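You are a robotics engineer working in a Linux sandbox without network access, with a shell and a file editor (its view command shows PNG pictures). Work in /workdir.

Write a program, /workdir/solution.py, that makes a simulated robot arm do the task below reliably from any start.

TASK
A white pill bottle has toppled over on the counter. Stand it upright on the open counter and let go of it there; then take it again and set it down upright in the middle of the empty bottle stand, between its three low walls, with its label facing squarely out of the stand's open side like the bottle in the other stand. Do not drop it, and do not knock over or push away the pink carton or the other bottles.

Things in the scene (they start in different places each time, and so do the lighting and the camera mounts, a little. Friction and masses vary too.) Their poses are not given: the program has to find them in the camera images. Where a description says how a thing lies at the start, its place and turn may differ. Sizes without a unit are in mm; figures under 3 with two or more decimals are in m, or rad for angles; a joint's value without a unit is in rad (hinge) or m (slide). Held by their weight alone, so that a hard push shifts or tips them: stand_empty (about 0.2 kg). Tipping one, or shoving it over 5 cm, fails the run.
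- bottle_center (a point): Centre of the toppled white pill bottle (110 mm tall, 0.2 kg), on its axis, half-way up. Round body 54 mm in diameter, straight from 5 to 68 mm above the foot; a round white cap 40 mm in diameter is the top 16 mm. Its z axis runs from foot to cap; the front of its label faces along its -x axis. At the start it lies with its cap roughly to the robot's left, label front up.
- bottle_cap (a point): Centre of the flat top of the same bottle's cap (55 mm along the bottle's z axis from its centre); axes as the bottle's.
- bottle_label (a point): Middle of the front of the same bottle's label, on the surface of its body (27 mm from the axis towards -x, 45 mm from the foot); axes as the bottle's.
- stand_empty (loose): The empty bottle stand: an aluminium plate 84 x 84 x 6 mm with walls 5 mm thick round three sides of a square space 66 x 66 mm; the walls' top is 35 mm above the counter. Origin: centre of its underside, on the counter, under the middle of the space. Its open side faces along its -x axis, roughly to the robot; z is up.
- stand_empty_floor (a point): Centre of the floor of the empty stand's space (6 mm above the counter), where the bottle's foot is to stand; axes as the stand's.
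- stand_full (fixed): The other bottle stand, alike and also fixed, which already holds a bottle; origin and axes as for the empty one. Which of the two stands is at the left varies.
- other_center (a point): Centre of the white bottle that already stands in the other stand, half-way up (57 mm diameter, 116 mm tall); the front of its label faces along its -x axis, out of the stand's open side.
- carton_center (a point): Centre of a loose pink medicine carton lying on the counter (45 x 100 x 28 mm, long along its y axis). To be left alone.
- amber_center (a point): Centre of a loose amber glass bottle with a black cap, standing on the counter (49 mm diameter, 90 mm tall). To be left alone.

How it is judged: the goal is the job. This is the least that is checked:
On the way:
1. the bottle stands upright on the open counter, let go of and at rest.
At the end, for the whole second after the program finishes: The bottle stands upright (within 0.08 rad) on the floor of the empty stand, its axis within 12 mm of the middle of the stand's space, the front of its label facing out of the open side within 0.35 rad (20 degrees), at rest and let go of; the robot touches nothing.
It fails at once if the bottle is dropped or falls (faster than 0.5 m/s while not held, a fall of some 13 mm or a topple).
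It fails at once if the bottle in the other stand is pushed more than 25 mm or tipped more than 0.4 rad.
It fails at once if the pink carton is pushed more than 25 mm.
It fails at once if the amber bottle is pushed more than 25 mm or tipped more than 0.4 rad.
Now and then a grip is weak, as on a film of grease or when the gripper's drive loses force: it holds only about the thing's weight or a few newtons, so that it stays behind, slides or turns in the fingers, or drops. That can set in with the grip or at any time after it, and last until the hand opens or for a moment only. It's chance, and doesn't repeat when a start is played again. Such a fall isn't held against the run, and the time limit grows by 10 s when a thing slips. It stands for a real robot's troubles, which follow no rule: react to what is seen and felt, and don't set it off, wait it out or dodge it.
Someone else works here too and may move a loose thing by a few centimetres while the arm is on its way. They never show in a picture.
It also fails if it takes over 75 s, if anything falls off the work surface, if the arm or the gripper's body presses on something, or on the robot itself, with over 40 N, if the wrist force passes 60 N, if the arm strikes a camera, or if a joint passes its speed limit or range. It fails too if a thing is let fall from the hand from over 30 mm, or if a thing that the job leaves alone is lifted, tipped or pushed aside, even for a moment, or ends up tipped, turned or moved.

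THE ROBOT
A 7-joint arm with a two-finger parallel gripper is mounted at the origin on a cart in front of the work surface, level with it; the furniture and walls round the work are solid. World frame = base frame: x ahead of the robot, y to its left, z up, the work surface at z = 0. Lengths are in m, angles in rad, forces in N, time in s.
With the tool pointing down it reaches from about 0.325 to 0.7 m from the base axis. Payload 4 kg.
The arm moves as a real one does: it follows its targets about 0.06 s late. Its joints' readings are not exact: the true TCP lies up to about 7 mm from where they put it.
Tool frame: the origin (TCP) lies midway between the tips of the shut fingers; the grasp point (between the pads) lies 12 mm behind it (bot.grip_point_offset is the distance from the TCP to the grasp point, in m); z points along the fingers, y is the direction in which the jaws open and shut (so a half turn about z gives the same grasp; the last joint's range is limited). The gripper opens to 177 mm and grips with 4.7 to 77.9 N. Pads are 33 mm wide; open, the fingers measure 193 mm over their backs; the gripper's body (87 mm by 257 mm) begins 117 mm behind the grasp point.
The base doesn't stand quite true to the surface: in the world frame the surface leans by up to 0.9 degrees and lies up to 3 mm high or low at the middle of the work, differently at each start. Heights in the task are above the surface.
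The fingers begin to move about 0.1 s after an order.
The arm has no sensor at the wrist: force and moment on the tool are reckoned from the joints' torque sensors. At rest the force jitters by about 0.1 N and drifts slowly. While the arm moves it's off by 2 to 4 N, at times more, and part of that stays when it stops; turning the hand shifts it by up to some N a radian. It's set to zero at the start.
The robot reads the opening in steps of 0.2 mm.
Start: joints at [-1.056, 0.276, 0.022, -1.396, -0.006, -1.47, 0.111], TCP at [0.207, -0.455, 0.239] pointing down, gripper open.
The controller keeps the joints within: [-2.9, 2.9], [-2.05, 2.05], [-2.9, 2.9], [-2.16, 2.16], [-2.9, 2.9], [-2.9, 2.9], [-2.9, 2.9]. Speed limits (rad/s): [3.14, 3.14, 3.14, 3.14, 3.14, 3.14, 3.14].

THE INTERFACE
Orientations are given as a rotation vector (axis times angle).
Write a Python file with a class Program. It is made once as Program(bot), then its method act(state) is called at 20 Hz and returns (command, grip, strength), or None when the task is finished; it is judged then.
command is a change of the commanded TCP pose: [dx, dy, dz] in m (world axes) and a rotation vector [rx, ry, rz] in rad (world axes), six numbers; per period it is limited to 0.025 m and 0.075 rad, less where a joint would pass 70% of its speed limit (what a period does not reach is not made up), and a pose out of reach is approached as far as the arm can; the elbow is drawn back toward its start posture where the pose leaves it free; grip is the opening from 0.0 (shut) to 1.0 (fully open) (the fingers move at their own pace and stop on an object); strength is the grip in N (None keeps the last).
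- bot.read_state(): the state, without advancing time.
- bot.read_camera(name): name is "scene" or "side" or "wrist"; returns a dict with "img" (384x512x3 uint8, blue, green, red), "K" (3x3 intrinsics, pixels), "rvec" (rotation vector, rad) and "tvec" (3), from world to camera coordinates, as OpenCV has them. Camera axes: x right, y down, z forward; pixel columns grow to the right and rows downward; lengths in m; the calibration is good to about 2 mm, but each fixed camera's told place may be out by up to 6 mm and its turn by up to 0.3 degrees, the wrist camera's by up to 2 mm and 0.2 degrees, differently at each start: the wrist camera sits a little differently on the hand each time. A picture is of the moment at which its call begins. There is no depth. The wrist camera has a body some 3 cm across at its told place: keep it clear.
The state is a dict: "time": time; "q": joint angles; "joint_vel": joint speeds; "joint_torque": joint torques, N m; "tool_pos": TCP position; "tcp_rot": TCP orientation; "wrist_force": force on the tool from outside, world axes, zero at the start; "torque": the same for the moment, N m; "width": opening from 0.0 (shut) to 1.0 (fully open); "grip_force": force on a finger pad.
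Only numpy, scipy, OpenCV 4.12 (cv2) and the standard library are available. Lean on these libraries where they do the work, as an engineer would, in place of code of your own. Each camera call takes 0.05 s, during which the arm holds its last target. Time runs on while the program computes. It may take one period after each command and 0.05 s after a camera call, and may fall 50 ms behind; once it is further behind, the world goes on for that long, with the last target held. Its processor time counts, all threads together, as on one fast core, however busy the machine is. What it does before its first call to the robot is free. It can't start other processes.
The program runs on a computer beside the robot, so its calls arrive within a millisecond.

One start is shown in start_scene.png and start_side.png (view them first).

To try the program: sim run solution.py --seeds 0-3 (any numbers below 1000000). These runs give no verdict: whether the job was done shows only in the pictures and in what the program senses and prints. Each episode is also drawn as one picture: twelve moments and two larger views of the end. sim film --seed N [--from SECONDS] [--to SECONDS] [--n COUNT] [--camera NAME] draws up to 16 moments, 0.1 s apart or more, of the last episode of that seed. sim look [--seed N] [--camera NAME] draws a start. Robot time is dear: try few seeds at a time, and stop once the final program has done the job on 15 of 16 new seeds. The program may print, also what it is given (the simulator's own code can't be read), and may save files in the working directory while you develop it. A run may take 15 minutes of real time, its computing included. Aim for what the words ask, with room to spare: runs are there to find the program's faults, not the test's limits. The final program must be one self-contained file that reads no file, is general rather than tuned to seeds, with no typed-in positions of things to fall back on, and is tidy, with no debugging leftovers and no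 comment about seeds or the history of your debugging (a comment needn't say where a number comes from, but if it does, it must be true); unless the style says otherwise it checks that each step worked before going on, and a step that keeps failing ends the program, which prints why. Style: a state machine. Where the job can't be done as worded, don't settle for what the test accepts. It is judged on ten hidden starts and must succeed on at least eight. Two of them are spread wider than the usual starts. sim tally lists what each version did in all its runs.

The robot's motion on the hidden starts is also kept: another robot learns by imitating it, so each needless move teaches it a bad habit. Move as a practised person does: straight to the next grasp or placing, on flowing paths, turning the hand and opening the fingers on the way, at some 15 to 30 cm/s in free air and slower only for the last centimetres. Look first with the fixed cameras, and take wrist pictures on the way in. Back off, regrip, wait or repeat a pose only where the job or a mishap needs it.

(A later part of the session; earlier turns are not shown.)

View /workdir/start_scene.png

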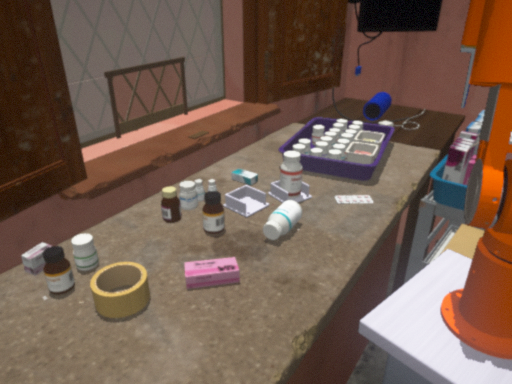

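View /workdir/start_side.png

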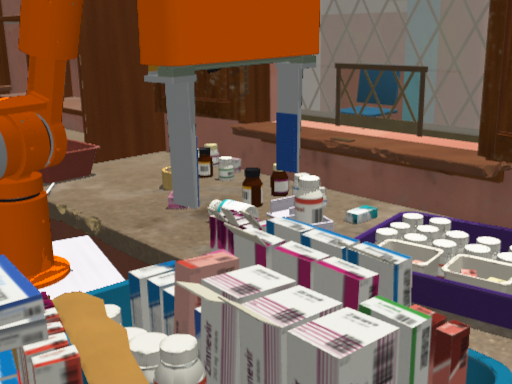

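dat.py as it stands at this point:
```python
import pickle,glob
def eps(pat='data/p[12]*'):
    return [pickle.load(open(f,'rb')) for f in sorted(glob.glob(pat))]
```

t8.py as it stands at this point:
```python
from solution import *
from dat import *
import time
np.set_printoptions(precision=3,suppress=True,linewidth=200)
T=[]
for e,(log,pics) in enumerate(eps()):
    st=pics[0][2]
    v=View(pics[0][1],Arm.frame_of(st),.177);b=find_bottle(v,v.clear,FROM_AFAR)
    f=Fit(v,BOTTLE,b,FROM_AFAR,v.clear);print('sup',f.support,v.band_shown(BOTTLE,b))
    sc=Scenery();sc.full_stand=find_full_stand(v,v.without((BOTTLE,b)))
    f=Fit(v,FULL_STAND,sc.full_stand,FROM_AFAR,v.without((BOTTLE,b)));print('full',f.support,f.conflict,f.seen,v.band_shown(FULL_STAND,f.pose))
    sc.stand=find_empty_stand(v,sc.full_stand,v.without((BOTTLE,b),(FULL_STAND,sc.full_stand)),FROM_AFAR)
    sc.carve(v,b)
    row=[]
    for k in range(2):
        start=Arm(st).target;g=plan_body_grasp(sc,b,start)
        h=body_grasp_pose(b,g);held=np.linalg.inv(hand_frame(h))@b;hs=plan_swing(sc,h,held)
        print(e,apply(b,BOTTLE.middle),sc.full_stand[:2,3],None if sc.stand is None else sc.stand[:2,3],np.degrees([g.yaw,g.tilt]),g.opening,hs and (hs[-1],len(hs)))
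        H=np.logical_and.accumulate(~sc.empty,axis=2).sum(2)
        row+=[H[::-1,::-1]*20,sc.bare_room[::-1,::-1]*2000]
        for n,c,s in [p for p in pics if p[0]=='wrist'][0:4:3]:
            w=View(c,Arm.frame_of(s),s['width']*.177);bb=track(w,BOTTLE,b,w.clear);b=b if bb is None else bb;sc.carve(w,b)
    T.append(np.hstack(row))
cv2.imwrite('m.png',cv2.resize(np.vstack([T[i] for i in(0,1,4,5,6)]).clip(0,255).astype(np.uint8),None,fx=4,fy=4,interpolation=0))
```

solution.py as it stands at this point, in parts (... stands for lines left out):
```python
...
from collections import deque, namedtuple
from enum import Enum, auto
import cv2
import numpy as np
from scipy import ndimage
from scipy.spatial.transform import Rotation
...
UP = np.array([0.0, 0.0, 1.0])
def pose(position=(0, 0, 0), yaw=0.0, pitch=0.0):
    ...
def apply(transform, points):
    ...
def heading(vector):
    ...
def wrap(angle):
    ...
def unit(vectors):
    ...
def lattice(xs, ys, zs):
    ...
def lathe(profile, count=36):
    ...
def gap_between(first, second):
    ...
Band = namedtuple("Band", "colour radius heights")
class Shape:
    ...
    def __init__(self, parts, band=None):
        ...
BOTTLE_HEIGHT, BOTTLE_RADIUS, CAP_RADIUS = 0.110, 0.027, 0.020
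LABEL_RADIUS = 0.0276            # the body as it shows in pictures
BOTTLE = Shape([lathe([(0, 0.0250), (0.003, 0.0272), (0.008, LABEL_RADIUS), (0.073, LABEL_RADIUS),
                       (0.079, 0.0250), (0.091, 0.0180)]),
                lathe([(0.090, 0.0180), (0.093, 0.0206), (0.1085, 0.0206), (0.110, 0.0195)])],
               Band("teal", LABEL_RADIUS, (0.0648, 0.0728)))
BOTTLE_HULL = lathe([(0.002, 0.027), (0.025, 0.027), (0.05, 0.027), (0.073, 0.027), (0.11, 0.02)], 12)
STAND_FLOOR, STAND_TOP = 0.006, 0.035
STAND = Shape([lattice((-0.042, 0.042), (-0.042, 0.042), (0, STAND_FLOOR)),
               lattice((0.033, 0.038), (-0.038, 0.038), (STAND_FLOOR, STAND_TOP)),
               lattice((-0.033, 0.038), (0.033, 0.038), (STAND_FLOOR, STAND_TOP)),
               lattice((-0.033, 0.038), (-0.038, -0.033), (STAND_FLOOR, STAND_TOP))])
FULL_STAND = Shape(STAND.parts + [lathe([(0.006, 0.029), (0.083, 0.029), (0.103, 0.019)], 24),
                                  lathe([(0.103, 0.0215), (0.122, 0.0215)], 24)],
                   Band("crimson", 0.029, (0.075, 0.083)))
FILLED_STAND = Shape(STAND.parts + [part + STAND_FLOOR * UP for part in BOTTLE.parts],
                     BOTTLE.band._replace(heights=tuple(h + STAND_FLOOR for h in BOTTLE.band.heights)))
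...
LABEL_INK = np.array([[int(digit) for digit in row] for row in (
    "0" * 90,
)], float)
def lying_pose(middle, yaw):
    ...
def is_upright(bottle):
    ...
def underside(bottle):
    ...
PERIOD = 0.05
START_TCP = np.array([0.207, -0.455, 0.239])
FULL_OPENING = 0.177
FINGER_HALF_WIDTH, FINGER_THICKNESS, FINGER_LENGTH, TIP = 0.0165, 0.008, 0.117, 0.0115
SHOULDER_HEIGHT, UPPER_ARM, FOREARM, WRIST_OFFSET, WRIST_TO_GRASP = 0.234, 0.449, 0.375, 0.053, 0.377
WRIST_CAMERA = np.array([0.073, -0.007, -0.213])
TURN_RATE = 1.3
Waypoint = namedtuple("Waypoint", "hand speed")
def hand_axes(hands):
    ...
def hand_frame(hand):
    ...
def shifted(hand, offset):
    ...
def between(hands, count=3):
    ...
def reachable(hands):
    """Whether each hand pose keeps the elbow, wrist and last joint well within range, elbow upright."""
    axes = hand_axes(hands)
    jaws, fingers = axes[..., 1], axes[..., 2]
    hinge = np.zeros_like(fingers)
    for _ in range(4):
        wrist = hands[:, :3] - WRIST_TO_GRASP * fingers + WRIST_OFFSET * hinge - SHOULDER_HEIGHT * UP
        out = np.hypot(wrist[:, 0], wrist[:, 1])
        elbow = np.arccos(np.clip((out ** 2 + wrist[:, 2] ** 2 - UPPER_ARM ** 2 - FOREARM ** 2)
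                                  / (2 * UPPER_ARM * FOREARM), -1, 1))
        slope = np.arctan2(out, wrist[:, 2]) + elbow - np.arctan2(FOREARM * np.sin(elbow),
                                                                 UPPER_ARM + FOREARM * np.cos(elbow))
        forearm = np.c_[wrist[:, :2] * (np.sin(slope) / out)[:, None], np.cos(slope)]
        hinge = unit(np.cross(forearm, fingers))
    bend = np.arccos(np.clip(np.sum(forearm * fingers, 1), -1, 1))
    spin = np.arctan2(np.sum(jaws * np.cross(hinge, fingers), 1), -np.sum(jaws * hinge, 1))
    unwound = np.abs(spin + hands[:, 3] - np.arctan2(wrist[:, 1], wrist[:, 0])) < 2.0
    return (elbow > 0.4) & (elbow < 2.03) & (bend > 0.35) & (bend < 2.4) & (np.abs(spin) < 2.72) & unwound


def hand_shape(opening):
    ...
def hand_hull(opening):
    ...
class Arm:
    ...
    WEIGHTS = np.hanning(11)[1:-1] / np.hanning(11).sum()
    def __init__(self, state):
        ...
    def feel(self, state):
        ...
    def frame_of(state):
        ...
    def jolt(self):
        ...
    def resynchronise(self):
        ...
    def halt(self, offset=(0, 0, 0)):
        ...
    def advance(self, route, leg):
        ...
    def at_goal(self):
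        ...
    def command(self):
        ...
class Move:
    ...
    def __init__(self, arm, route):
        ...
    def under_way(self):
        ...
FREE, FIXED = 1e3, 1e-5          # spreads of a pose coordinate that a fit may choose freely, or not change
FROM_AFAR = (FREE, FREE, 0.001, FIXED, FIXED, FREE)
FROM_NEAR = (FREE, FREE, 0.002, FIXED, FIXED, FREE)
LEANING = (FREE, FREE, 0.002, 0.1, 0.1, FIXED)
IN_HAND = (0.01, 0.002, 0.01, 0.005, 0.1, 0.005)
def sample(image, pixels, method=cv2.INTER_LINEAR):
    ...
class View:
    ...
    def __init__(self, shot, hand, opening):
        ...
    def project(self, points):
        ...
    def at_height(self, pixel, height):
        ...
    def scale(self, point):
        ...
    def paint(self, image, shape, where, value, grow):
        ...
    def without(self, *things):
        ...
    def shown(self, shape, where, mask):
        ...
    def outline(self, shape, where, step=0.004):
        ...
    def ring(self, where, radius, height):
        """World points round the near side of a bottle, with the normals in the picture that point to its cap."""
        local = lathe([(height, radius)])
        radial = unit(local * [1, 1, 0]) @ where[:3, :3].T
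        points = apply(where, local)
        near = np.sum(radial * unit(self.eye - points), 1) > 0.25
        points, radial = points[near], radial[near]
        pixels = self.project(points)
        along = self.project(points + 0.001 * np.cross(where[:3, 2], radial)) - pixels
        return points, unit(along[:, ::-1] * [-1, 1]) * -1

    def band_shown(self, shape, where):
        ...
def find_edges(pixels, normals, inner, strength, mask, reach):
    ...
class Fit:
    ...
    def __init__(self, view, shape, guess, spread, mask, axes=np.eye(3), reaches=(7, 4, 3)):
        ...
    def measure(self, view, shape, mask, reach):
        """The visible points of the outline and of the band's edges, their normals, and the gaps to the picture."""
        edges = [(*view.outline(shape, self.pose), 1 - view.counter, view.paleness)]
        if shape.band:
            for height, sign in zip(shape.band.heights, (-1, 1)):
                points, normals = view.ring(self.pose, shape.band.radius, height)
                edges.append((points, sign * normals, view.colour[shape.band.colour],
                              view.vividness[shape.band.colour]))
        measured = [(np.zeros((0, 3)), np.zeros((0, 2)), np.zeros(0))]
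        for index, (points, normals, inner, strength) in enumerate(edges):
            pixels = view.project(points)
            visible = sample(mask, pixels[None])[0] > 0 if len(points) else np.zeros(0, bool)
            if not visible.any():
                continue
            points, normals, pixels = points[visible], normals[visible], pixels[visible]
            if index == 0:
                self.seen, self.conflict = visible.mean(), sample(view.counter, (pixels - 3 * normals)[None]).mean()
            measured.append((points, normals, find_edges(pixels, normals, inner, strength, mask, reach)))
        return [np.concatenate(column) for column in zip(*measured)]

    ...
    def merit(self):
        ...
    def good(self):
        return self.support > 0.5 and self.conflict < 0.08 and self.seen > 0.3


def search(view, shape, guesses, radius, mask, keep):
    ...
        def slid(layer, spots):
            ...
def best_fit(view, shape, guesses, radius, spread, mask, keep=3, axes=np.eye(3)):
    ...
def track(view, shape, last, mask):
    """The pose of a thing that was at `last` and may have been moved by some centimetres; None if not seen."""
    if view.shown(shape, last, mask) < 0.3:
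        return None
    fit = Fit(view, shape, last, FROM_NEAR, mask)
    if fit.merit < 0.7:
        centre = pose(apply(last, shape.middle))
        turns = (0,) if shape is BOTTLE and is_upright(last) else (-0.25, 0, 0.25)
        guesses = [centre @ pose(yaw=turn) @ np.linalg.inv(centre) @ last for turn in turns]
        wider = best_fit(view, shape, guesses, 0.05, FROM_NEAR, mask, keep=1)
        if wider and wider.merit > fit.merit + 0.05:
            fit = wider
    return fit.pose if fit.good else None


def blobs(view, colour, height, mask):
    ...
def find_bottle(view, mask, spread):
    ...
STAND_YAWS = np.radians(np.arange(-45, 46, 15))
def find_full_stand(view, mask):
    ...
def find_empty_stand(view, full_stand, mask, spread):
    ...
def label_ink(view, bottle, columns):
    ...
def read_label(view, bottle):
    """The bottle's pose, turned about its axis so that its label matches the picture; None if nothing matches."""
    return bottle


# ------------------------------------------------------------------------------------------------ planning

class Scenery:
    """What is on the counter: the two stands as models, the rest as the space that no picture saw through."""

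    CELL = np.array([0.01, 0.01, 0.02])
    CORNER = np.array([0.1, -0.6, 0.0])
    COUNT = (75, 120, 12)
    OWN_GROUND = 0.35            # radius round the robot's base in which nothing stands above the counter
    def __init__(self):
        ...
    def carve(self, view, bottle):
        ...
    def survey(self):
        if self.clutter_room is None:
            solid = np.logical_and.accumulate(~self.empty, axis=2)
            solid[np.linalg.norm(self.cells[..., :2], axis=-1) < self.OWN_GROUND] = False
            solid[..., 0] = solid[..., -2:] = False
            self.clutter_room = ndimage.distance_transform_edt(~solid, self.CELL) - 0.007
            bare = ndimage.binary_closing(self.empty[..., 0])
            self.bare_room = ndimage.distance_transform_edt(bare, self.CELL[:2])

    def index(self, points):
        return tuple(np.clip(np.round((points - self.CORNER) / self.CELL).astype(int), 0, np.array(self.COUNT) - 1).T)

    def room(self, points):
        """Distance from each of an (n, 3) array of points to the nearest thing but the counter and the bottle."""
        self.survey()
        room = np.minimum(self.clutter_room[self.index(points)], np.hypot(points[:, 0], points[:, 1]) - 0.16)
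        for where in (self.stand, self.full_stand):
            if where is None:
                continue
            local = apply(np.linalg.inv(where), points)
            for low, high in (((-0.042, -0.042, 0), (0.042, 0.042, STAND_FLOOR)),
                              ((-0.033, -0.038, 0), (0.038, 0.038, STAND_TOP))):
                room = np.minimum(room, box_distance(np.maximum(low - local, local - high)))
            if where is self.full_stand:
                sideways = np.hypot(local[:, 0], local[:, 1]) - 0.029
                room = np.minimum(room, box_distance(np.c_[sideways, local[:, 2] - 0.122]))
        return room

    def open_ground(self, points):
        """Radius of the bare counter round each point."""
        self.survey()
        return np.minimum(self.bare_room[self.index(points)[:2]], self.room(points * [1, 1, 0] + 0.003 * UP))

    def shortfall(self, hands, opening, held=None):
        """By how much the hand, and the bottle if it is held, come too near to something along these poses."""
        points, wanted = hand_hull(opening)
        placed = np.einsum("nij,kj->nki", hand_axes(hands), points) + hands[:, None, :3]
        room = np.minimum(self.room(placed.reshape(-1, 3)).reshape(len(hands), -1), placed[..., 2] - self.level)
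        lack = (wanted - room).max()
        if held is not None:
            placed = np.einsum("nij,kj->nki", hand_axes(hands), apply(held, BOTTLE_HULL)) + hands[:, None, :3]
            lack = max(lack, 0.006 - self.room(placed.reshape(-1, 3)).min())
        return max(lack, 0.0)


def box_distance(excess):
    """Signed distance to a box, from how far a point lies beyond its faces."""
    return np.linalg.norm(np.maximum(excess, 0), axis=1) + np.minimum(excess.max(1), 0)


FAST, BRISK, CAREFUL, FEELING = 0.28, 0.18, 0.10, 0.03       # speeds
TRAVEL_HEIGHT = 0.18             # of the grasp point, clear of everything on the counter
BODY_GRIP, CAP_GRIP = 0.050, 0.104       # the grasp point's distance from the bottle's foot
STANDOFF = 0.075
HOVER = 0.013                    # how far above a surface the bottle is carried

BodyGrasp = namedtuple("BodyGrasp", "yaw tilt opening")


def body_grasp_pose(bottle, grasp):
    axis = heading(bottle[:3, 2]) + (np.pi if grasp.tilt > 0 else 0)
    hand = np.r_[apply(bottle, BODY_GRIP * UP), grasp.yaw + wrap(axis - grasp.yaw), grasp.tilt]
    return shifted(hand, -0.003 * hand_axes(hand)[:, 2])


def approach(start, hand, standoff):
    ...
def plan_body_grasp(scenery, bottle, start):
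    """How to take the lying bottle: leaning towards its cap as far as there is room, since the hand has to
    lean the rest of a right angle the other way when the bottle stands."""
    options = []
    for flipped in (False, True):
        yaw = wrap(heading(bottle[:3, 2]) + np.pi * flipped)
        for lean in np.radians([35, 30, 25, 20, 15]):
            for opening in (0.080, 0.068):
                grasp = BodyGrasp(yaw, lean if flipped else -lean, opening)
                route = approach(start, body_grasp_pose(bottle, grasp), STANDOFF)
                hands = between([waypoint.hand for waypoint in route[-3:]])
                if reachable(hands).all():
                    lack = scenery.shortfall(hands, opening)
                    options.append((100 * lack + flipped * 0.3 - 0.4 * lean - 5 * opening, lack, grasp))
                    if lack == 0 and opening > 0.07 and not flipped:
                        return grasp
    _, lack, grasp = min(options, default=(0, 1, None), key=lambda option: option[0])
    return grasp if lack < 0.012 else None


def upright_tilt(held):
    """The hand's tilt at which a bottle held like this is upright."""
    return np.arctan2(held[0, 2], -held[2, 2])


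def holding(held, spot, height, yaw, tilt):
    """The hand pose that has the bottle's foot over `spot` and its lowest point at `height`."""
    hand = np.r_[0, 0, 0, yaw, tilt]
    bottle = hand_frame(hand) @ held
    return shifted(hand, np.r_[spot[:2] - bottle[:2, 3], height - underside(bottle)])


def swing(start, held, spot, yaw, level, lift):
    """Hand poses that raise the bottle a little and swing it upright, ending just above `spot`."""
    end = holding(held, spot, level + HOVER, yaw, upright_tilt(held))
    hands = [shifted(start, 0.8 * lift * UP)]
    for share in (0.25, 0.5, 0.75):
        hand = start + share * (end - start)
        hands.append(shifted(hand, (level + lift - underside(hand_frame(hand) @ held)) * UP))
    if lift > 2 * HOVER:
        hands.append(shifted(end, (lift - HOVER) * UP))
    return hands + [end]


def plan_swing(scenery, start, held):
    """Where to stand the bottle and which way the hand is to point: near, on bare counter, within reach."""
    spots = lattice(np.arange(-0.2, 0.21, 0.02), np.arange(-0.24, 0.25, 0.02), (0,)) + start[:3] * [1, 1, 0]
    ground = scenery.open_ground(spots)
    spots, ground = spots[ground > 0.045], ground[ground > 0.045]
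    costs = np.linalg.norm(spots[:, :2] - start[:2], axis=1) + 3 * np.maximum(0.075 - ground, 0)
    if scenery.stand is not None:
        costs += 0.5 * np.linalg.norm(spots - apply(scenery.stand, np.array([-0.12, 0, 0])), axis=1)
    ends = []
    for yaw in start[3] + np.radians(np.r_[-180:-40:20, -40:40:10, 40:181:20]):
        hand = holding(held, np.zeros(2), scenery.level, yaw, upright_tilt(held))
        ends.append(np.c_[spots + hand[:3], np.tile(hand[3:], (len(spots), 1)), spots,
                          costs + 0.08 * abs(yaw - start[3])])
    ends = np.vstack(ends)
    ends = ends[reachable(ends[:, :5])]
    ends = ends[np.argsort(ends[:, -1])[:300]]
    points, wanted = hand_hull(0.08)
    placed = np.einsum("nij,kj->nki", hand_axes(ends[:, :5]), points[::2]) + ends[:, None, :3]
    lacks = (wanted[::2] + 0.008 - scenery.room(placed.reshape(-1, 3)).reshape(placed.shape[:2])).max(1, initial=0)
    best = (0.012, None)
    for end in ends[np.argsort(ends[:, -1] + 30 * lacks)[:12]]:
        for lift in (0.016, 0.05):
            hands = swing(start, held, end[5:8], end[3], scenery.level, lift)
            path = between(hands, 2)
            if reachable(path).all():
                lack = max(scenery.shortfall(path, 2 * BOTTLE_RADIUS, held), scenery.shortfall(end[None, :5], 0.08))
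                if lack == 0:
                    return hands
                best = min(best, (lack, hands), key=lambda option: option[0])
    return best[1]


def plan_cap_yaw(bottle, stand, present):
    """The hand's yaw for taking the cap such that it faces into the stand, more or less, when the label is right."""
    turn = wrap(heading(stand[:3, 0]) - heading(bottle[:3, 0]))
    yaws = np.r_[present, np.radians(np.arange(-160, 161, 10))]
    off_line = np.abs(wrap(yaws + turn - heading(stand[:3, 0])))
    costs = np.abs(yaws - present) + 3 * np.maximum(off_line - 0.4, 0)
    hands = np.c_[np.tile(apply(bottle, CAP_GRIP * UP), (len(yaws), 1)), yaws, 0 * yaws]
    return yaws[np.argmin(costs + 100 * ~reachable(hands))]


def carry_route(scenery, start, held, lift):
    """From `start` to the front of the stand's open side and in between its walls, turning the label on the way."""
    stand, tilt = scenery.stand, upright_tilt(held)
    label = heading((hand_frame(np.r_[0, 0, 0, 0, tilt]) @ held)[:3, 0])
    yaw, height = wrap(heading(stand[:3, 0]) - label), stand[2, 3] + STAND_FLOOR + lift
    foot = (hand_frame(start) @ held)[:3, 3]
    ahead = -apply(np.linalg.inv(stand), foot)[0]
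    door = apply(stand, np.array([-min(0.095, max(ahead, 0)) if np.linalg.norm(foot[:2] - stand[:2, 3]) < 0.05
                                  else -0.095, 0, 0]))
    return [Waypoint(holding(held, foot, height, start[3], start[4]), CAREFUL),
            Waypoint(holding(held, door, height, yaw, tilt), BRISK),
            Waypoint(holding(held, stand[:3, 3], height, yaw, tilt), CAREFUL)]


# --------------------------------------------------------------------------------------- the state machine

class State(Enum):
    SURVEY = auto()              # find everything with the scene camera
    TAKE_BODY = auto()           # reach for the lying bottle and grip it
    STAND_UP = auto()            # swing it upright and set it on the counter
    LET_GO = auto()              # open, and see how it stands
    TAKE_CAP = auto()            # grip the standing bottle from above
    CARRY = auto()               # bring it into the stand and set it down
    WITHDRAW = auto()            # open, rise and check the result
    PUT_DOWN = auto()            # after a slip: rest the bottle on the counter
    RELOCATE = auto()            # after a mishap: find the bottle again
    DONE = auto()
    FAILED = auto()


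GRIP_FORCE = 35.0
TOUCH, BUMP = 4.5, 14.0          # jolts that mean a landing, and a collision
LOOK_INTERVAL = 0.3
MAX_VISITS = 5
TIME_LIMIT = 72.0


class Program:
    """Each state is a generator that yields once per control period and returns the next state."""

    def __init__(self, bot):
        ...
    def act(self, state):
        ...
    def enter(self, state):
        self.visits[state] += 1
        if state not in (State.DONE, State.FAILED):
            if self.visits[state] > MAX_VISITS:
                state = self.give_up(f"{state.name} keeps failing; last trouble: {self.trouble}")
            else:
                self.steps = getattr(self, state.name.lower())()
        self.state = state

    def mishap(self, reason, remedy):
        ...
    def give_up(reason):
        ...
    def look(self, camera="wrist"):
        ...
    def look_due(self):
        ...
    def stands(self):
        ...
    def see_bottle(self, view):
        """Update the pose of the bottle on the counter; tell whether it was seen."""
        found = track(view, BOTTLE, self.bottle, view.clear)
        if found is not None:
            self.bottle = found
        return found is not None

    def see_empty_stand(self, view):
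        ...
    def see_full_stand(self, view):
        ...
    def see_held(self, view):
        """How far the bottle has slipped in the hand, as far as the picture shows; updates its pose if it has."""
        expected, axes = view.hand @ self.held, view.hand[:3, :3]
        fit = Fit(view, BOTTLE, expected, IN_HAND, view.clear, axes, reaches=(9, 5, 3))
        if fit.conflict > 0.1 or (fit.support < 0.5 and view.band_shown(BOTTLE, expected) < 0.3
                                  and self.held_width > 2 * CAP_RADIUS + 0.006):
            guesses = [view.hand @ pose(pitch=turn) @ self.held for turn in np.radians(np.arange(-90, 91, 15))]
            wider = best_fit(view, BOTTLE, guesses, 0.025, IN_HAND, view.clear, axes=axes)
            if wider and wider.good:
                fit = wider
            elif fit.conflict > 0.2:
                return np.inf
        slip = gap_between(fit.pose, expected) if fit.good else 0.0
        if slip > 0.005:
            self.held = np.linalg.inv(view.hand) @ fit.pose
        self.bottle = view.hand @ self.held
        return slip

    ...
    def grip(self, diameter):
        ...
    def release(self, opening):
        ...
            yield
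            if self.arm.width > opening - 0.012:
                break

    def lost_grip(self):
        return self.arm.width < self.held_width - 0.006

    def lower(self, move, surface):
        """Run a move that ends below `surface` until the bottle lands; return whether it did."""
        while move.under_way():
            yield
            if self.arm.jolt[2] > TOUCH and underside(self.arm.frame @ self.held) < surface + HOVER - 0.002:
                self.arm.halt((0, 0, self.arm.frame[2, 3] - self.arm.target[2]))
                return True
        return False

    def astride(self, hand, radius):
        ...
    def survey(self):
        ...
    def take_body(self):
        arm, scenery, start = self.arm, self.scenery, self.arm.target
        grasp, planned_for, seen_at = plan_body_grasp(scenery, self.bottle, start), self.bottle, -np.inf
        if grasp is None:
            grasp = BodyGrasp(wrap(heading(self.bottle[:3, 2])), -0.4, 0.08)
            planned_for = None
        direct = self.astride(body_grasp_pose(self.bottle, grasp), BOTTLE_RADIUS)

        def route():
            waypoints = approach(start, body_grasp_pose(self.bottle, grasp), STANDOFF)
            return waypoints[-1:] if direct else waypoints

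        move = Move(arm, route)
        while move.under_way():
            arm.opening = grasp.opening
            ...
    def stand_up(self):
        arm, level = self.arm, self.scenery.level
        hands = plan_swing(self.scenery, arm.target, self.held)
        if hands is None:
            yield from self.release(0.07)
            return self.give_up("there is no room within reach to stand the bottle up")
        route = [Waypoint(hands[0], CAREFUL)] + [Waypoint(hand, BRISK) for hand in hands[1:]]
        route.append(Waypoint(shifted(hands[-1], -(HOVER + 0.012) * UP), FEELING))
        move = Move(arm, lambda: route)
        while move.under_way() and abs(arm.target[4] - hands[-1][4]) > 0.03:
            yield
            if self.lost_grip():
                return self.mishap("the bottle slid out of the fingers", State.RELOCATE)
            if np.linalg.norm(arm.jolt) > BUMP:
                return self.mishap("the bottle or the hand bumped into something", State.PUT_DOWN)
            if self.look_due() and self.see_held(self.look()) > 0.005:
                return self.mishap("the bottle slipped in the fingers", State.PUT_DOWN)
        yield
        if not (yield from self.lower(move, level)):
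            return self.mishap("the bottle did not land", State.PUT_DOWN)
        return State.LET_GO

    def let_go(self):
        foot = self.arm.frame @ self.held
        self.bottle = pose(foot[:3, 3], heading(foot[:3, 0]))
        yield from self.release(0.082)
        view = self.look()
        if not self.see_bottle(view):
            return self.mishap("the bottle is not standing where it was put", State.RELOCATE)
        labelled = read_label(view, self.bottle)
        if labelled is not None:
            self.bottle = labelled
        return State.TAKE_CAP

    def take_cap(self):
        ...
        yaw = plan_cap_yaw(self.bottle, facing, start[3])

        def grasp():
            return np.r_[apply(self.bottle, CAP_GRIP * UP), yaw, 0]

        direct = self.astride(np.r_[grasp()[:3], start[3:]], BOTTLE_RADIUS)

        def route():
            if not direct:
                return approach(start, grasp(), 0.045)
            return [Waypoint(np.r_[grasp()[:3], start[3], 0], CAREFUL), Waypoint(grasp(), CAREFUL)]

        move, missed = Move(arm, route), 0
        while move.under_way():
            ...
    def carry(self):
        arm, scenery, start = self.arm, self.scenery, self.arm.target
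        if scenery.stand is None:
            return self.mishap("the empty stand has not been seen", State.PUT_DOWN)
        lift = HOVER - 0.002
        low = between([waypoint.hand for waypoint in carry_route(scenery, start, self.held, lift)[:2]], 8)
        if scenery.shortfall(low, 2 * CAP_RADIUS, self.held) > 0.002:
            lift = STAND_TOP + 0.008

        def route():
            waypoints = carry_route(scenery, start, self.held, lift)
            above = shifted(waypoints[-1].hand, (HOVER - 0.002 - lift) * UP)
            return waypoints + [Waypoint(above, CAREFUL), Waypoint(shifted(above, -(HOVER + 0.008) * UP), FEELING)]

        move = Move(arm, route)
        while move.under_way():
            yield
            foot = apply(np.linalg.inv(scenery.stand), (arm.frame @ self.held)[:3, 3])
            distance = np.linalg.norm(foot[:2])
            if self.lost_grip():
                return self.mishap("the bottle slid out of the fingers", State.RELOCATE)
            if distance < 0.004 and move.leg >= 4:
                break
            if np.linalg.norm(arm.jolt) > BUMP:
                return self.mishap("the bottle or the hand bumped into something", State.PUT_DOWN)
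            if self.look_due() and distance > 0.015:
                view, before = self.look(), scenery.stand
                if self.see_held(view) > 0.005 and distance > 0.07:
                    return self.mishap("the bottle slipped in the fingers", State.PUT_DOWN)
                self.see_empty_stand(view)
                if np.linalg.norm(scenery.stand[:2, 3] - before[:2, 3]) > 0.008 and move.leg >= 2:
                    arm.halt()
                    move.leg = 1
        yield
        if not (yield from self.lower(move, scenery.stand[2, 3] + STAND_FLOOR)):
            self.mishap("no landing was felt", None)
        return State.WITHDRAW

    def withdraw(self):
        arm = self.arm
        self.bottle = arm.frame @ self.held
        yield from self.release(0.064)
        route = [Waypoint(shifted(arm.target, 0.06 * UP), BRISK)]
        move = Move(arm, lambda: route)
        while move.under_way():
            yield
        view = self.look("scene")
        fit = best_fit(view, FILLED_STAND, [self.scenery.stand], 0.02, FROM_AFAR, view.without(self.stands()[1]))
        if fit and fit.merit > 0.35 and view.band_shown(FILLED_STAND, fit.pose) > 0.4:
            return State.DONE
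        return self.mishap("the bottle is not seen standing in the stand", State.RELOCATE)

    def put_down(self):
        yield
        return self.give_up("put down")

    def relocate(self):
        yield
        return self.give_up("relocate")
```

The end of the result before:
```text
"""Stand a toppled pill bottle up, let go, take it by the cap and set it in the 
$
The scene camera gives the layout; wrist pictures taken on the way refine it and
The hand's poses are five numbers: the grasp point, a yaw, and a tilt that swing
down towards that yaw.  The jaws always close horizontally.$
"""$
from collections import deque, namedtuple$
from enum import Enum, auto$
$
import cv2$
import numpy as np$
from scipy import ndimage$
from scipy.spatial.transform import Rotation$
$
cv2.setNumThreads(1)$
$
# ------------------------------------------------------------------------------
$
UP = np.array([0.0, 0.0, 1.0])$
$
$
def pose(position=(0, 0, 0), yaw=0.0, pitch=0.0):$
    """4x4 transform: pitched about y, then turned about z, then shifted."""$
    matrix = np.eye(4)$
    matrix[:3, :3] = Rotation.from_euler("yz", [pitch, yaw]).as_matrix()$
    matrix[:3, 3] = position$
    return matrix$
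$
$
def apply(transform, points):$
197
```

```bash
cd /workdir; python3 - <<'E'
s=open('solution.py').read()
def rep(a,b):
    global s
    assert s.count(a)==1,(s.count(a),a)
    s=s.replace(a,b)
rep("elbow < 2.03","elbow < 2.10")
rep("return points, unit(along[:, ::-1] * [-1, 1]) * -1","return points, unit(along[:, ::-1] * [1, -1])")
rep('''    OWN_GROUND = 0.35 ''','''    CLUTTER_LAYERS = 5           # what stands on the counter is no taller than the amber bottle
    OWN_GROUND = 0.35 ''')
rep('''            solid[..., 0] = solid[..., -2:] = False
            self.clutter_room = ndimage.distance_transform_edt(~solid, self.CELL) - 0.007
            bare = ndimage.binary_closing(self.empty[..., 0])
            self.bare_room = ndimage.distance_transform_edt(bare, self.CELL[:2])

    def index(self, points):
        return tuple(np.clip(np.round((points - self.CORNER) / self.CELL).astype(int), 0, np.array(self.COUNT) - 1).T)
''','''            bare = ndimage.binary_closing(ndimage.binary_opening(self.empty[..., 0]))
            counter = cv2.fillConvexPoly(np.zeros(bare.shape, np.uint8), cv2.convexHull(np.argwhere(bare)[:, ::-1]), 1)
            solid[counter > 0, self.CLUTTER_LAYERS:] = solid[..., 0] = solid[..., -2:] = False
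            self.clutter_room = ndimage.distance_transform_edt(~solid, self.CELL) - 0.008
            self.bare_room = ndimage.distance_transform_edt(bare, self.CELL[:2])

    def look_up(self, field, points):
        cells = ((points - self.CORNER) / self.CELL).T[:field.ndim]
        return ndimage.map_coordinates(field, cells, order=1, mode="nearest")
''')
rep('''        room = np.minimum(self.clutter_room[self.index(points)], np.hypot(points[:, 0], points[:, 1]) - 0.16)
''','''        room = self.look_up(self.clutter_room, points) + np.maximum(points[:, 2] - self.cells[0, 0, -1, 2], 0)
        room = np.minimum(room, np.hypot(points[:, 0], points[:, 1]) - 0.16)
''')
rep("self.bare_room[self.index(points)[:2]]","self.look_up(self.bare_room, points)")
open('solution.py','w').write(s)
E
cat > t10.py <<'E'
import solution,inspect
from solution import *
from dat import *
exec(inspect.getsource(reachable).replace("    return (elbow","    return elbow,bend,spin\n    (elbow"))
np.set_printoptions(precision=2,suppress=True)
for st,p,r in eps()[0][0][100::12]:
    F=Arm.frame_of(st);print(np.ravel(reachable(np.r_[F[:3,3],heading(F[:3,0]),np.arcsin(F[2,0])][None])),st['q'][[3,5,6,2]])
log,pics=eps()[1];v=View(pics[0][1],Arm.frame_of(pics[0][2]),.177);b=find_bottle(v,v.clear,FROM_AFAR)
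p,n=v.ring(b,.027,.07);print(np.sum(n*unit(v.project(p+.001*b[:3,2])-v.project(p)),1))
E
python3 t10.py; python3 t8.py
```

```text
[1.65 1.26 0.31] [-1.69 -1.26  0.36  0.21]
[1.63 1.27 0.11] [-1.67 -1.27  0.15  0.19]
[ 1.58  1.34 -0.1 ] [-1.64 -1.33  0.    0.19]
[ 1.5   1.48 -0.51] [-1.64 -1.42 -0.35  0.24]
[ 1.66  1.42 -0.79] [-1.75 -1.41 -0.69  0.26]
[ 1.76  1.36 -0.86] [-1.8  -1.39 -0.8   0.21]
[ 1.74  1.3  -1.02] [-1.8  -1.27 -0.97  0.12]
[ 1.74  1.25 -1.53] [-1.8  -1.17 -1.53 -0.06]
[ 1.84  1.38 -2.04] [-1.85 -1.37 -2.09 -0.18]
[ 1.92  1.42 -2.19] [-1.9  -1.46 -2.22 -0.15]
[0.62 0.75 0.85 0.93 0.97 1.   1.   0.98 0.93 0.86 0.76 0.63]
sup 0.8021978021978022 0.99553573
full 0.6699029126213593 0.0 0.8064516129032258 0.9956752
0 [ 0.452 -0.052  0.027] [ 0.57  -0.104] [0.558 0.025] [ 75.678 -35.   ] 0.08 (array([ 0.45 , -0.058,  0.065,  1.321,  0.96 ]), 5)
0 [ 0.462 -0.044  0.028] [ 0.57  -0.104] [0.558 0.025] [ 76.3 -35. ] 0.08 (array([ 0.441, -0.05 ,  0.065,  1.332,  0.96 ]), 5)
sup 0.8571428571428571 0.97802734
full 0.6517857142857143 0.008586604 0.8817204301075269 0.93971354
1 [0.45  0.025 0.027] [ 0.56  -0.104] [0.583 0.049] [108.934 -35.   ] 0.08 (array([0.432, 0.08 , 0.065, 2.076, 0.96 ]), 5)
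1 [0.455 0.024 0.028] [ 0.56  -0.104] [0.583 0.049] [108.774 -35.   ] 0.08 (array([0.417, 0.079, 0.065, 1.898, 0.96 ]), 5)
sup 0.8666666666666667 1.0
full 0.6388888888888888 0.0 0.8666666666666667 0.92929685
2 [ 0.462 -0.035  0.027] [ 0.591 -0.124] [0.593 0.078] [ 84.979 -35.   ] 0.08 (array([ 0.46 , -0.04 ,  0.065,  1.134,  0.96 ]), 5)
2 [ 0.454 -0.012  0.025] [ 0.591 -0.124] [0.593 0.078] [ 84.616 -35.   ] 0.08 (array([ 0.453, -0.018,  0.065,  1.128,  0.96 ]), 5)
sup 0.788235294117647 0.99038464
full 0.5784313725490197 0.0 0.8275862068965517 0.8833333
3 [ 0.456 -0.056  0.027] [ 0.559 -0.154] [0.586 0.126] [ 87.189 -35.   ] 0.08 (array([ 0.435, -0.061,  0.065,  1.173,  0.96 ]), 5)
3 [ 0.457 -0.045  0.027] [ 0.559 -0.154] [0.586 0.126] [ 88.609 -35.   ] 0.08 (array([ 0.455, -0.051,  0.065,  1.023,  0.96 ]), 5)
sup 0.8617021276595744 0.9285714
full 0.7166666666666667 0.00067934784 1.0 0.9670759
4 [0.471 0.099 0.027] [ 0.565 -0.103] [0.582 0.075] [102.233 -35.   ] 0.08 (array([0.472, 0.114, 0.065, 1.784, 0.96 ]), 5)
4 [0.502 0.083 0.027] [ 0.565 -0.103] [0.582 0.075] [102.434 -35.   ] 0.068 (array([0.463, 0.117, 0.065, 1.788, 0.96 ]), 5)
sup 0.8333333333333334 0.98214287
full 0.6388888888888888 0.00234375 0.8333333333333334 0.95675224
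5 [0.452 0.069 0.027] [ 0.523 -0.055] None [ 78.641 -35.   ] 0.08 (array([0.351, 0.063, 0.065, 1.373, 0.96 ]), 5)
5 [0.452 0.074 0.025] [ 0.523 -0.055] None [ 78.551 -35.   ] 0.08 (array([0.37 , 0.028, 0.065, 1.371, 0.96 ]), 5)
sup 0.9887640449438202 1.0
full 0.8217054263565892 8.789063e-05 1.0 0.94401044
6 [0.426 0.099 0.027] [0.554 0.078] [ 0.509 -0.089] [108.219 -35.   ] 0.08 (array([0.427, 0.074, 0.065, 1.889, 0.96 ]), 5)
6 [0.419 0.109 0.031] [0.554 0.078] [ 0.509 -0.089] [108.578 -35.   ] 0.08 (array([0.421, 0.064, 0.065, 1.895, 0.96 ]), 5)
```

```bash
cd /workdir; cat > ed.py <<'E'
s=open('solution.py').read()
def rep(a,b):
    global s
    assert s.count(a)==1,(s.count(a),a)
    s=s.replace(a,b)
def span(a,b,new):
    global s
    i=s.index(a);j=s.index(b,i) if b else len(s)
    s=s[:i]+new+s[j:]
def save(): open('solution.py','w').write(s)
E
python3 - <<'E'
from ed import *
rep("elbow < 2.10","elbow < 2.08")
rep("1 - view.counter, view.paleness)]","1 - view.counter, view.paleness, mask)]")
rep("view.vividness[shape.band.colour]))","view.vividness[shape.band.colour], view.clear))")
rep("(points, normals, inner, strength) in enumerate(edges)","(points, normals, inner, strength, usable) in enumerate(edges)")
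rep("visible = sample(mask, pixels[None])","visible = sample(usable, pixels[None])")
rep("find_edges(pixels, normals, inner, strength, mask, reach)))","find_edges(pixels, normals, inner, strength, usable, reach)))")
rep("self.seen > 0.3","self.seen > 0.25")
rep("    if view.shown(shape, last, mask) < 0.3:","    if view.shown(shape, last, view.clear) < 0.3:")
rep('''    axis = heading(bottle[:3, 2]) + (np.pi if grasp.tilt > 0 else 0)
    hand = np.r_[apply(bottle, BODY_GRIP * UP), grasp.yaw + wrap(axis - grasp.yaw), grasp.tilt]
''','''    yaw = grasp.yaw + wrap(2 * (heading(bottle[:3, 2]) - grasp.yaw)) / 2
    hand = np.r_[apply(bottle, BODY_GRIP * UP), yaw, grasp.tilt]
''')
rep("np.radians([35, 30, 25, 20, 15])","np.radians([35, 30, 25, 20, 15, 0])")
rep("100 * lack + flipped * 0.3 - 0.4 * lean - 5 * opening","100 * lack + 0.3 * flipped + 0.5 * (lean == 0) - 0.4 * lean - 5 * opening")
rep("if lack == 0 and opening > 0.07 and not flipped:","if lack == 0 and lean > 0 and not flipped:")
rep("def plan_cap_yaw(",'''def plan_move_over(scenery, start, held):
    """Hand poses that carry the lying bottle to open counter and turn its cap to the left, ending just above it."""
    spots = lattice(np.arange(0.38, 0.52, 0.02), np.arange(-0.2, 0.21, 0.02), (0,))
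    costs = np.abs(np.linalg.norm(spots, axis=1) - 0.46) - 3 * np.minimum(scenery.open_ground(spots), 0.1)
    cap_offset = heading((hand_frame(start) @ held)[:3, 2]) - start[3]
    for spot in spots[np.argsort(costs)[:8]]:
        end = np.r_[spot[:2], start[2] + HOVER, wrap(heading(spot) + 1.3 - cap_offset), start[4]]
        for lift in (0.005, 0.04, 0.13):
            hands = [shifted(start, (HOVER + lift) * UP), shifted(end, lift * UP), end]
            path = between(hands, 6)
            if reachable(path).all() and scenery.shortfall(path, 2 * BOTTLE_RADIUS, held) == 0:
                return hands
    return None


def resting_tilt(scenery, hand, held):
    """The tilt nearest to the hand's at which the held bottle is upright or lies flat, and there is room."""
    tilts = upright_tilt(held) + np.array([0, -np.pi / 2, np.pi / 2])
    costs = []
    for tilt in tilts:
        end = at_height(np.r_[hand[:4], tilt], held, scenery.level)[None]
        costs.append(abs(tilt - hand[4]) + 100 * scenery.shortfall(end, 2 * BOTTLE_RADIUS) + 3 * (not reachable(end)[0]))
    return tilts[np.argmin(costs)]


def plan_cap_yaw(''')
rep('''def holding(held''','''def at_height(hand, held, height):
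    """The hand pose raised or lowered until the held bottle's lowest point is at `height`."""
    return shifted(hand, (height - underside(hand_frame(hand) @ held)) * UP)


def holding(held''')
rep('''    bottle = hand_frame(hand) @ held
    return shifted(hand, np.r_[spot[:2] - bottle[:2, 3], height - underside(bottle)])''','''    return at_height(shifted(hand, (spot - (hand_frame(hand) @ held)[:3, 3]) * [1, 1, 0]), held, height)''')
rep("holding(held, np.zeros(2),","holding(held, np.zeros(3),")
rep('''    for share in (0.25, 0.5, 0.75):
        hand = start + share * (end - start)
        hands.append(shifted(hand, (level + lift - underside(hand_frame(hand) @ held)) * UP))
''','''    hands += [at_height(start + share * (end - start), held, level + lift) for share in (0.25, 0.5, 0.75)]
''')
span("    ahead = -apply(","    return [Waypoint(holding(held, foot",'''    ahead, aside, _ = apply(np.linalg.inv(stand), foot) * [-1, 1, 1]
    lined_up = abs(aside) < 0.015 and -0.02 < ahead < DOOR
    door = apply(stand, np.array([-(ahead if lined_up else DOOR), 0, 0]))
''')
rep("STANDOFF = 0.075\n","STANDOFF = 0.075\nDOOR = 0.08                      # how far before the stand's middle the bottle is lined up with the open side\n")
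rep("    LET_GO = auto() ","    MOVE_OVER = auto()           # where it cannot be swung up: lay it down in a better place\n    LET_GO = auto() ")
rep("track(view, BOTTLE, self.bottle, view.clear)","track(view, BOTTLE, self.bottle, view.without(*self.stands()))")
rep('''        fit = Fit(view, BOTTLE, expected, IN_HAND, view.clear, axes, reaches=(9, 5, 3))''','''        mask = view.without(*self.stands())
        fit = Fit(view, BOTTLE, expected, IN_HAND, mask, axes, reaches=(9, 5, 3))''')
rep("0.025, IN_HAND, view.clear, axes=axes)","0.025, IN_HAND, mask, axes=axes)")
rep('''            yield from self.release(0.07)
            return self.give_up("there is no room within reach to stand the bottle up")
''','''            return State.MOVE_OVER
''')
rep('''    def let_go(self):''','''    def move_over(self):
        arm = self.arm
        hands = plan_move_over(self.scenery, arm.target, self.held)
        if hands is None:
            yield from self.release(0.07)
            return self.give_up("there is no room within reach to stand the bottle up")
        route = [Waypoint(hand, BRISK) for hand in hands]
        route.append(Waypoint(shifted(hands[-1], -(HOVER + 0.008) * UP), FEELING))
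        move = Move(arm, lambda: route)
        while move.under_way() and move.leg < len(hands):
            yield
            trouble = self.carrying_trouble()
            if trouble:
                return trouble
        yield
        yield from self.lower(move, self.scenery.level)
        self.bottle = arm.frame @ self.held
        return State.RELOCATE

    def let_go(self):''')
span('''            if self.lost_grip():
                return self.mishap("the bottle slid out of the fingers", State.RELOCATE)
            if np.linalg.norm(arm.jolt) > BUMP:''',"        yield\n        if not (yield from self.lower(move, level))",'''            trouble = self.carrying_trouble()
            if trouble:
                return trouble
''')
rep('''    def lower(self''','''    def carrying_trouble(self):
        """The state that deals with a lost grip, a bump or a slip; None while all is well."""
        if self.lost_grip():
            return self.mishap("the bottle slid out of the fingers", State.RELOCATE)
        if np.linalg.norm(self.arm.jolt) > BUMP:
            return self.mishap("the bottle or the hand bumped into something", State.PUT_DOWN)
        if self.look_due() and self.see_held(self.look()) > SLIP:
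            return self.mishap("the bottle slipped in the fingers", State.PUT_DOWN)
        return None

    def lower(self''')
rep("if slip > 0.005:","if slip > SLIP:")
rep("self.see_held(view) > 0.005","self.see_held(view) > SLIP")
rep("LOOK_INTERVAL = 0.3\n","SLIP = 0.005\nLOOK_INTERVAL = 0.3\n")
span("        lift = HOVER - 0.002\n","\n        def route():",'''        for lift in (HOVER - 0.002, STAND_TOP + 0.008, 0.135):
            path = between([waypoint.hand for waypoint in carry_route(scenery, start, self.held, lift)[:2]], 8)
            if scenery.shortfall(path, 2 * CAP_RADIUS, self.held) < 0.002:
                break
''')
span("    def put_down(self):",None,'''    def put_down(self):
        arm, scenery = self.arm, self.scenery
        yield
        route = []
        move = Move(arm, lambda: route)
        for _ in range(120):
            if not route or self.look_due():
                slip = self.see_held(self.look())
                if np.isinf(slip):
                    break
                surface = scenery.surface_under(self.bottle)
                if not route or slip > SLIP:
                    hand = np.r_[arm.target[:4], resting_tilt(scenery, arm.target, self.held)]
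                    gap = underside(self.bottle) - surface
                    if abs(hand[4] - arm.target[4]) < 0.12 and gap < 0.002:
                        break
                    route = [Waypoint(at_height(hand, self.held, surface + np.clip(gap, 0, 0.008)), CAREFUL),
                             Waypoint(at_height(hand, self.held, surface - 0.008), FEELING)]
                    move.leg = 0
            if not move.under_way() or self.lost_grip():
                break
            yield
            if arm.jolt[2] > (TOUCH if move.leg else BUMP):
                break
        arm.halt()
        self.bottle = arm.frame @ self.held
        return State.RELOCATE

    def relocate(self):
        arm, scenery = self.arm, self.scenery
        yield from self.release(max(0.078, arm.width))
        for lookout in (None, self.bottle[:3, 3] * [1, 1, 0] + [-0.03, 0, 0.22], np.array([0.38, -0.2, 0.25])):
            if lookout is not None:
                yield from self.rise_to(lookout)
            if (yield from self.settled_bottle(("wrist",) if lookout is None else ("wrist", "scene"))):
                break
        else:
            return self.give_up(f"the bottle is not to be found; last trouble: {self.trouble}")
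        if not is_upright(self.bottle):
            return State.TAKE_BODY
        if scenery.stand is not None:
            placed = np.linalg.inv(scenery.stand) @ self.bottle
            if np.linalg.norm(placed[:2, 3]) < 0.0075 and abs(heading(placed[:3, 0])) < 0.12:
                return State.DONE if lookout is not None else State.WITHDRAW
        return State.TAKE_CAP

    def rise_to(self, point):
        start = self.arm.target
        point = point * np.r_[[np.clip(np.hypot(*point[:2]), 0.38, 0.6) / np.hypot(*point[:2])] * 2, 1]
        route = [Waypoint(np.r_[start[:2], max(start[2], TRAVEL_HEIGHT - 0.02), start[3], 0.7 * start[4]], BRISK),
                 Waypoint(np.r_[point, np.clip(start[3], -1.6, 1.6), 0], FAST)]
        move = Move(self.arm, lambda: route)
        while move.under_way():
            yield

    def settled_bottle(self, cameras):
        """Look for the bottle, and watch it until it lies or stands still; return whether it was found."""
        for camera in cameras:
            view = self.look(camera)
            found = self.spot_bottle(view)
            if found is None:
                continue
            for _ in range(15):
                self.bottle = found
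                yield
                yield
                view = self.look(camera)
                found = self.spot_bottle(view)
                if found is None:
                    break
                if gap_between(found, self.bottle) < 0.003:
                    labelled = read_label(view, found) if camera == "wrist" else None
                    self.bottle = found if labelled is None else labelled
                    if camera == "wrist":
                        self.see_empty_stand(view)
                    return True
        return False

    def spot_bottle(self, view):
        """The bottle's pose on the counter, near where it last was or anywhere in the picture; None if not seen."""
        last, mask = self.bottle, view.without(*self.stands())
        if is_upright(last):
            rest = pose(np.r_[last[:2, 3], self.scenery.surface_under(last)], heading(last[:3, 0]))
        else:
            rest = lying_pose(apply(last, BOTTLE.middle), heading(last[:3, 2]))
        found = track(view, BOTTLE, rest, mask)
        return found if found is not None else find_bottle(view, mask, FROM_NEAR)
''')
rep('''        self.bottle = arm.frame @ self.held
        yield from self.release(0.064)''','''        if self.held is not None:
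            self.bottle = arm.frame @ self.held
            yield from self.release(0.064)''')
rep('''    def shortfall(''','''    def surface_under(self, bottle):
        """Height of the counter, or of the empty stand's floor if the bottle's foot is over it."""
        if self.stand is not None and np.abs(apply(np.linalg.inv(self.stand), bottle[:3, 3])[:2]).max() < 0.042:
            return self.stand[2, 3] + STAND_FLOOR
        return self.level

    def shortfall(''')
rep('''            if self.visits[state] > MAX_VISITS:
''','''            if self.arm is not None and self.arm.time > TIME_LIMIT:
                state = self.give_up(f"out of time; last trouble: {self.trouble}")
            elif self.visits[state] > MAX_VISITS:
''')
save()
E
cat > run.sh <<'E'
#!/bin/bash
cat solution.py devtail.py $2 > dev.py; sim run dev.py --seeds $1
E
chmod +x run.sh; ./run.sh 0-1
```

```text
seed 0: ran (14.0 s, 0.2 s of it while the program computed)
  peaks (forces smoothed over 0.04 s; joint_speed as a share of its limit): {'wrist_N': 9.49, 'joint_speed': 0.66}
  printed:
    data/r_1799219671433474799.pkl SURVEY@0 TAKE_BODY@0.0 STAND_UP@4.3 LET_GO@6.7 TAKE_CAP@6.95 CARRY@9.1 WITHDRAW@11.75 DONE@12.65
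seed 1: ran (19.77 s, 0.23 s of it while the program computed)
  peaks (forces smoothed over 0.04 s; joint_speed as a share of its limit): {'wrist_N': 10.7, 'joint_speed': 0.75}
  printed:
    6.6 s, STAND_UP: the bottle or the hand bumped into something
    data/r_1799219681121244591.pkl SURVEY@0 TAKE_BODY@0.0 STAND_UP@4.72 PUT_DOWN@6.62 RELOCATE@8.38 TAKE_BODY@8.78 STAND_UP@9.57 LET_GO@11.97 TAKE_CAP@12.22 CARRY@14.53 WITHDRAW@17.52 DONE@18.43
seed 0 drawn, picture: /workdir/pics/film_11_0.png
seed 1 drawn, picture: /workdir/pics/film_11_1.png
2 run
```

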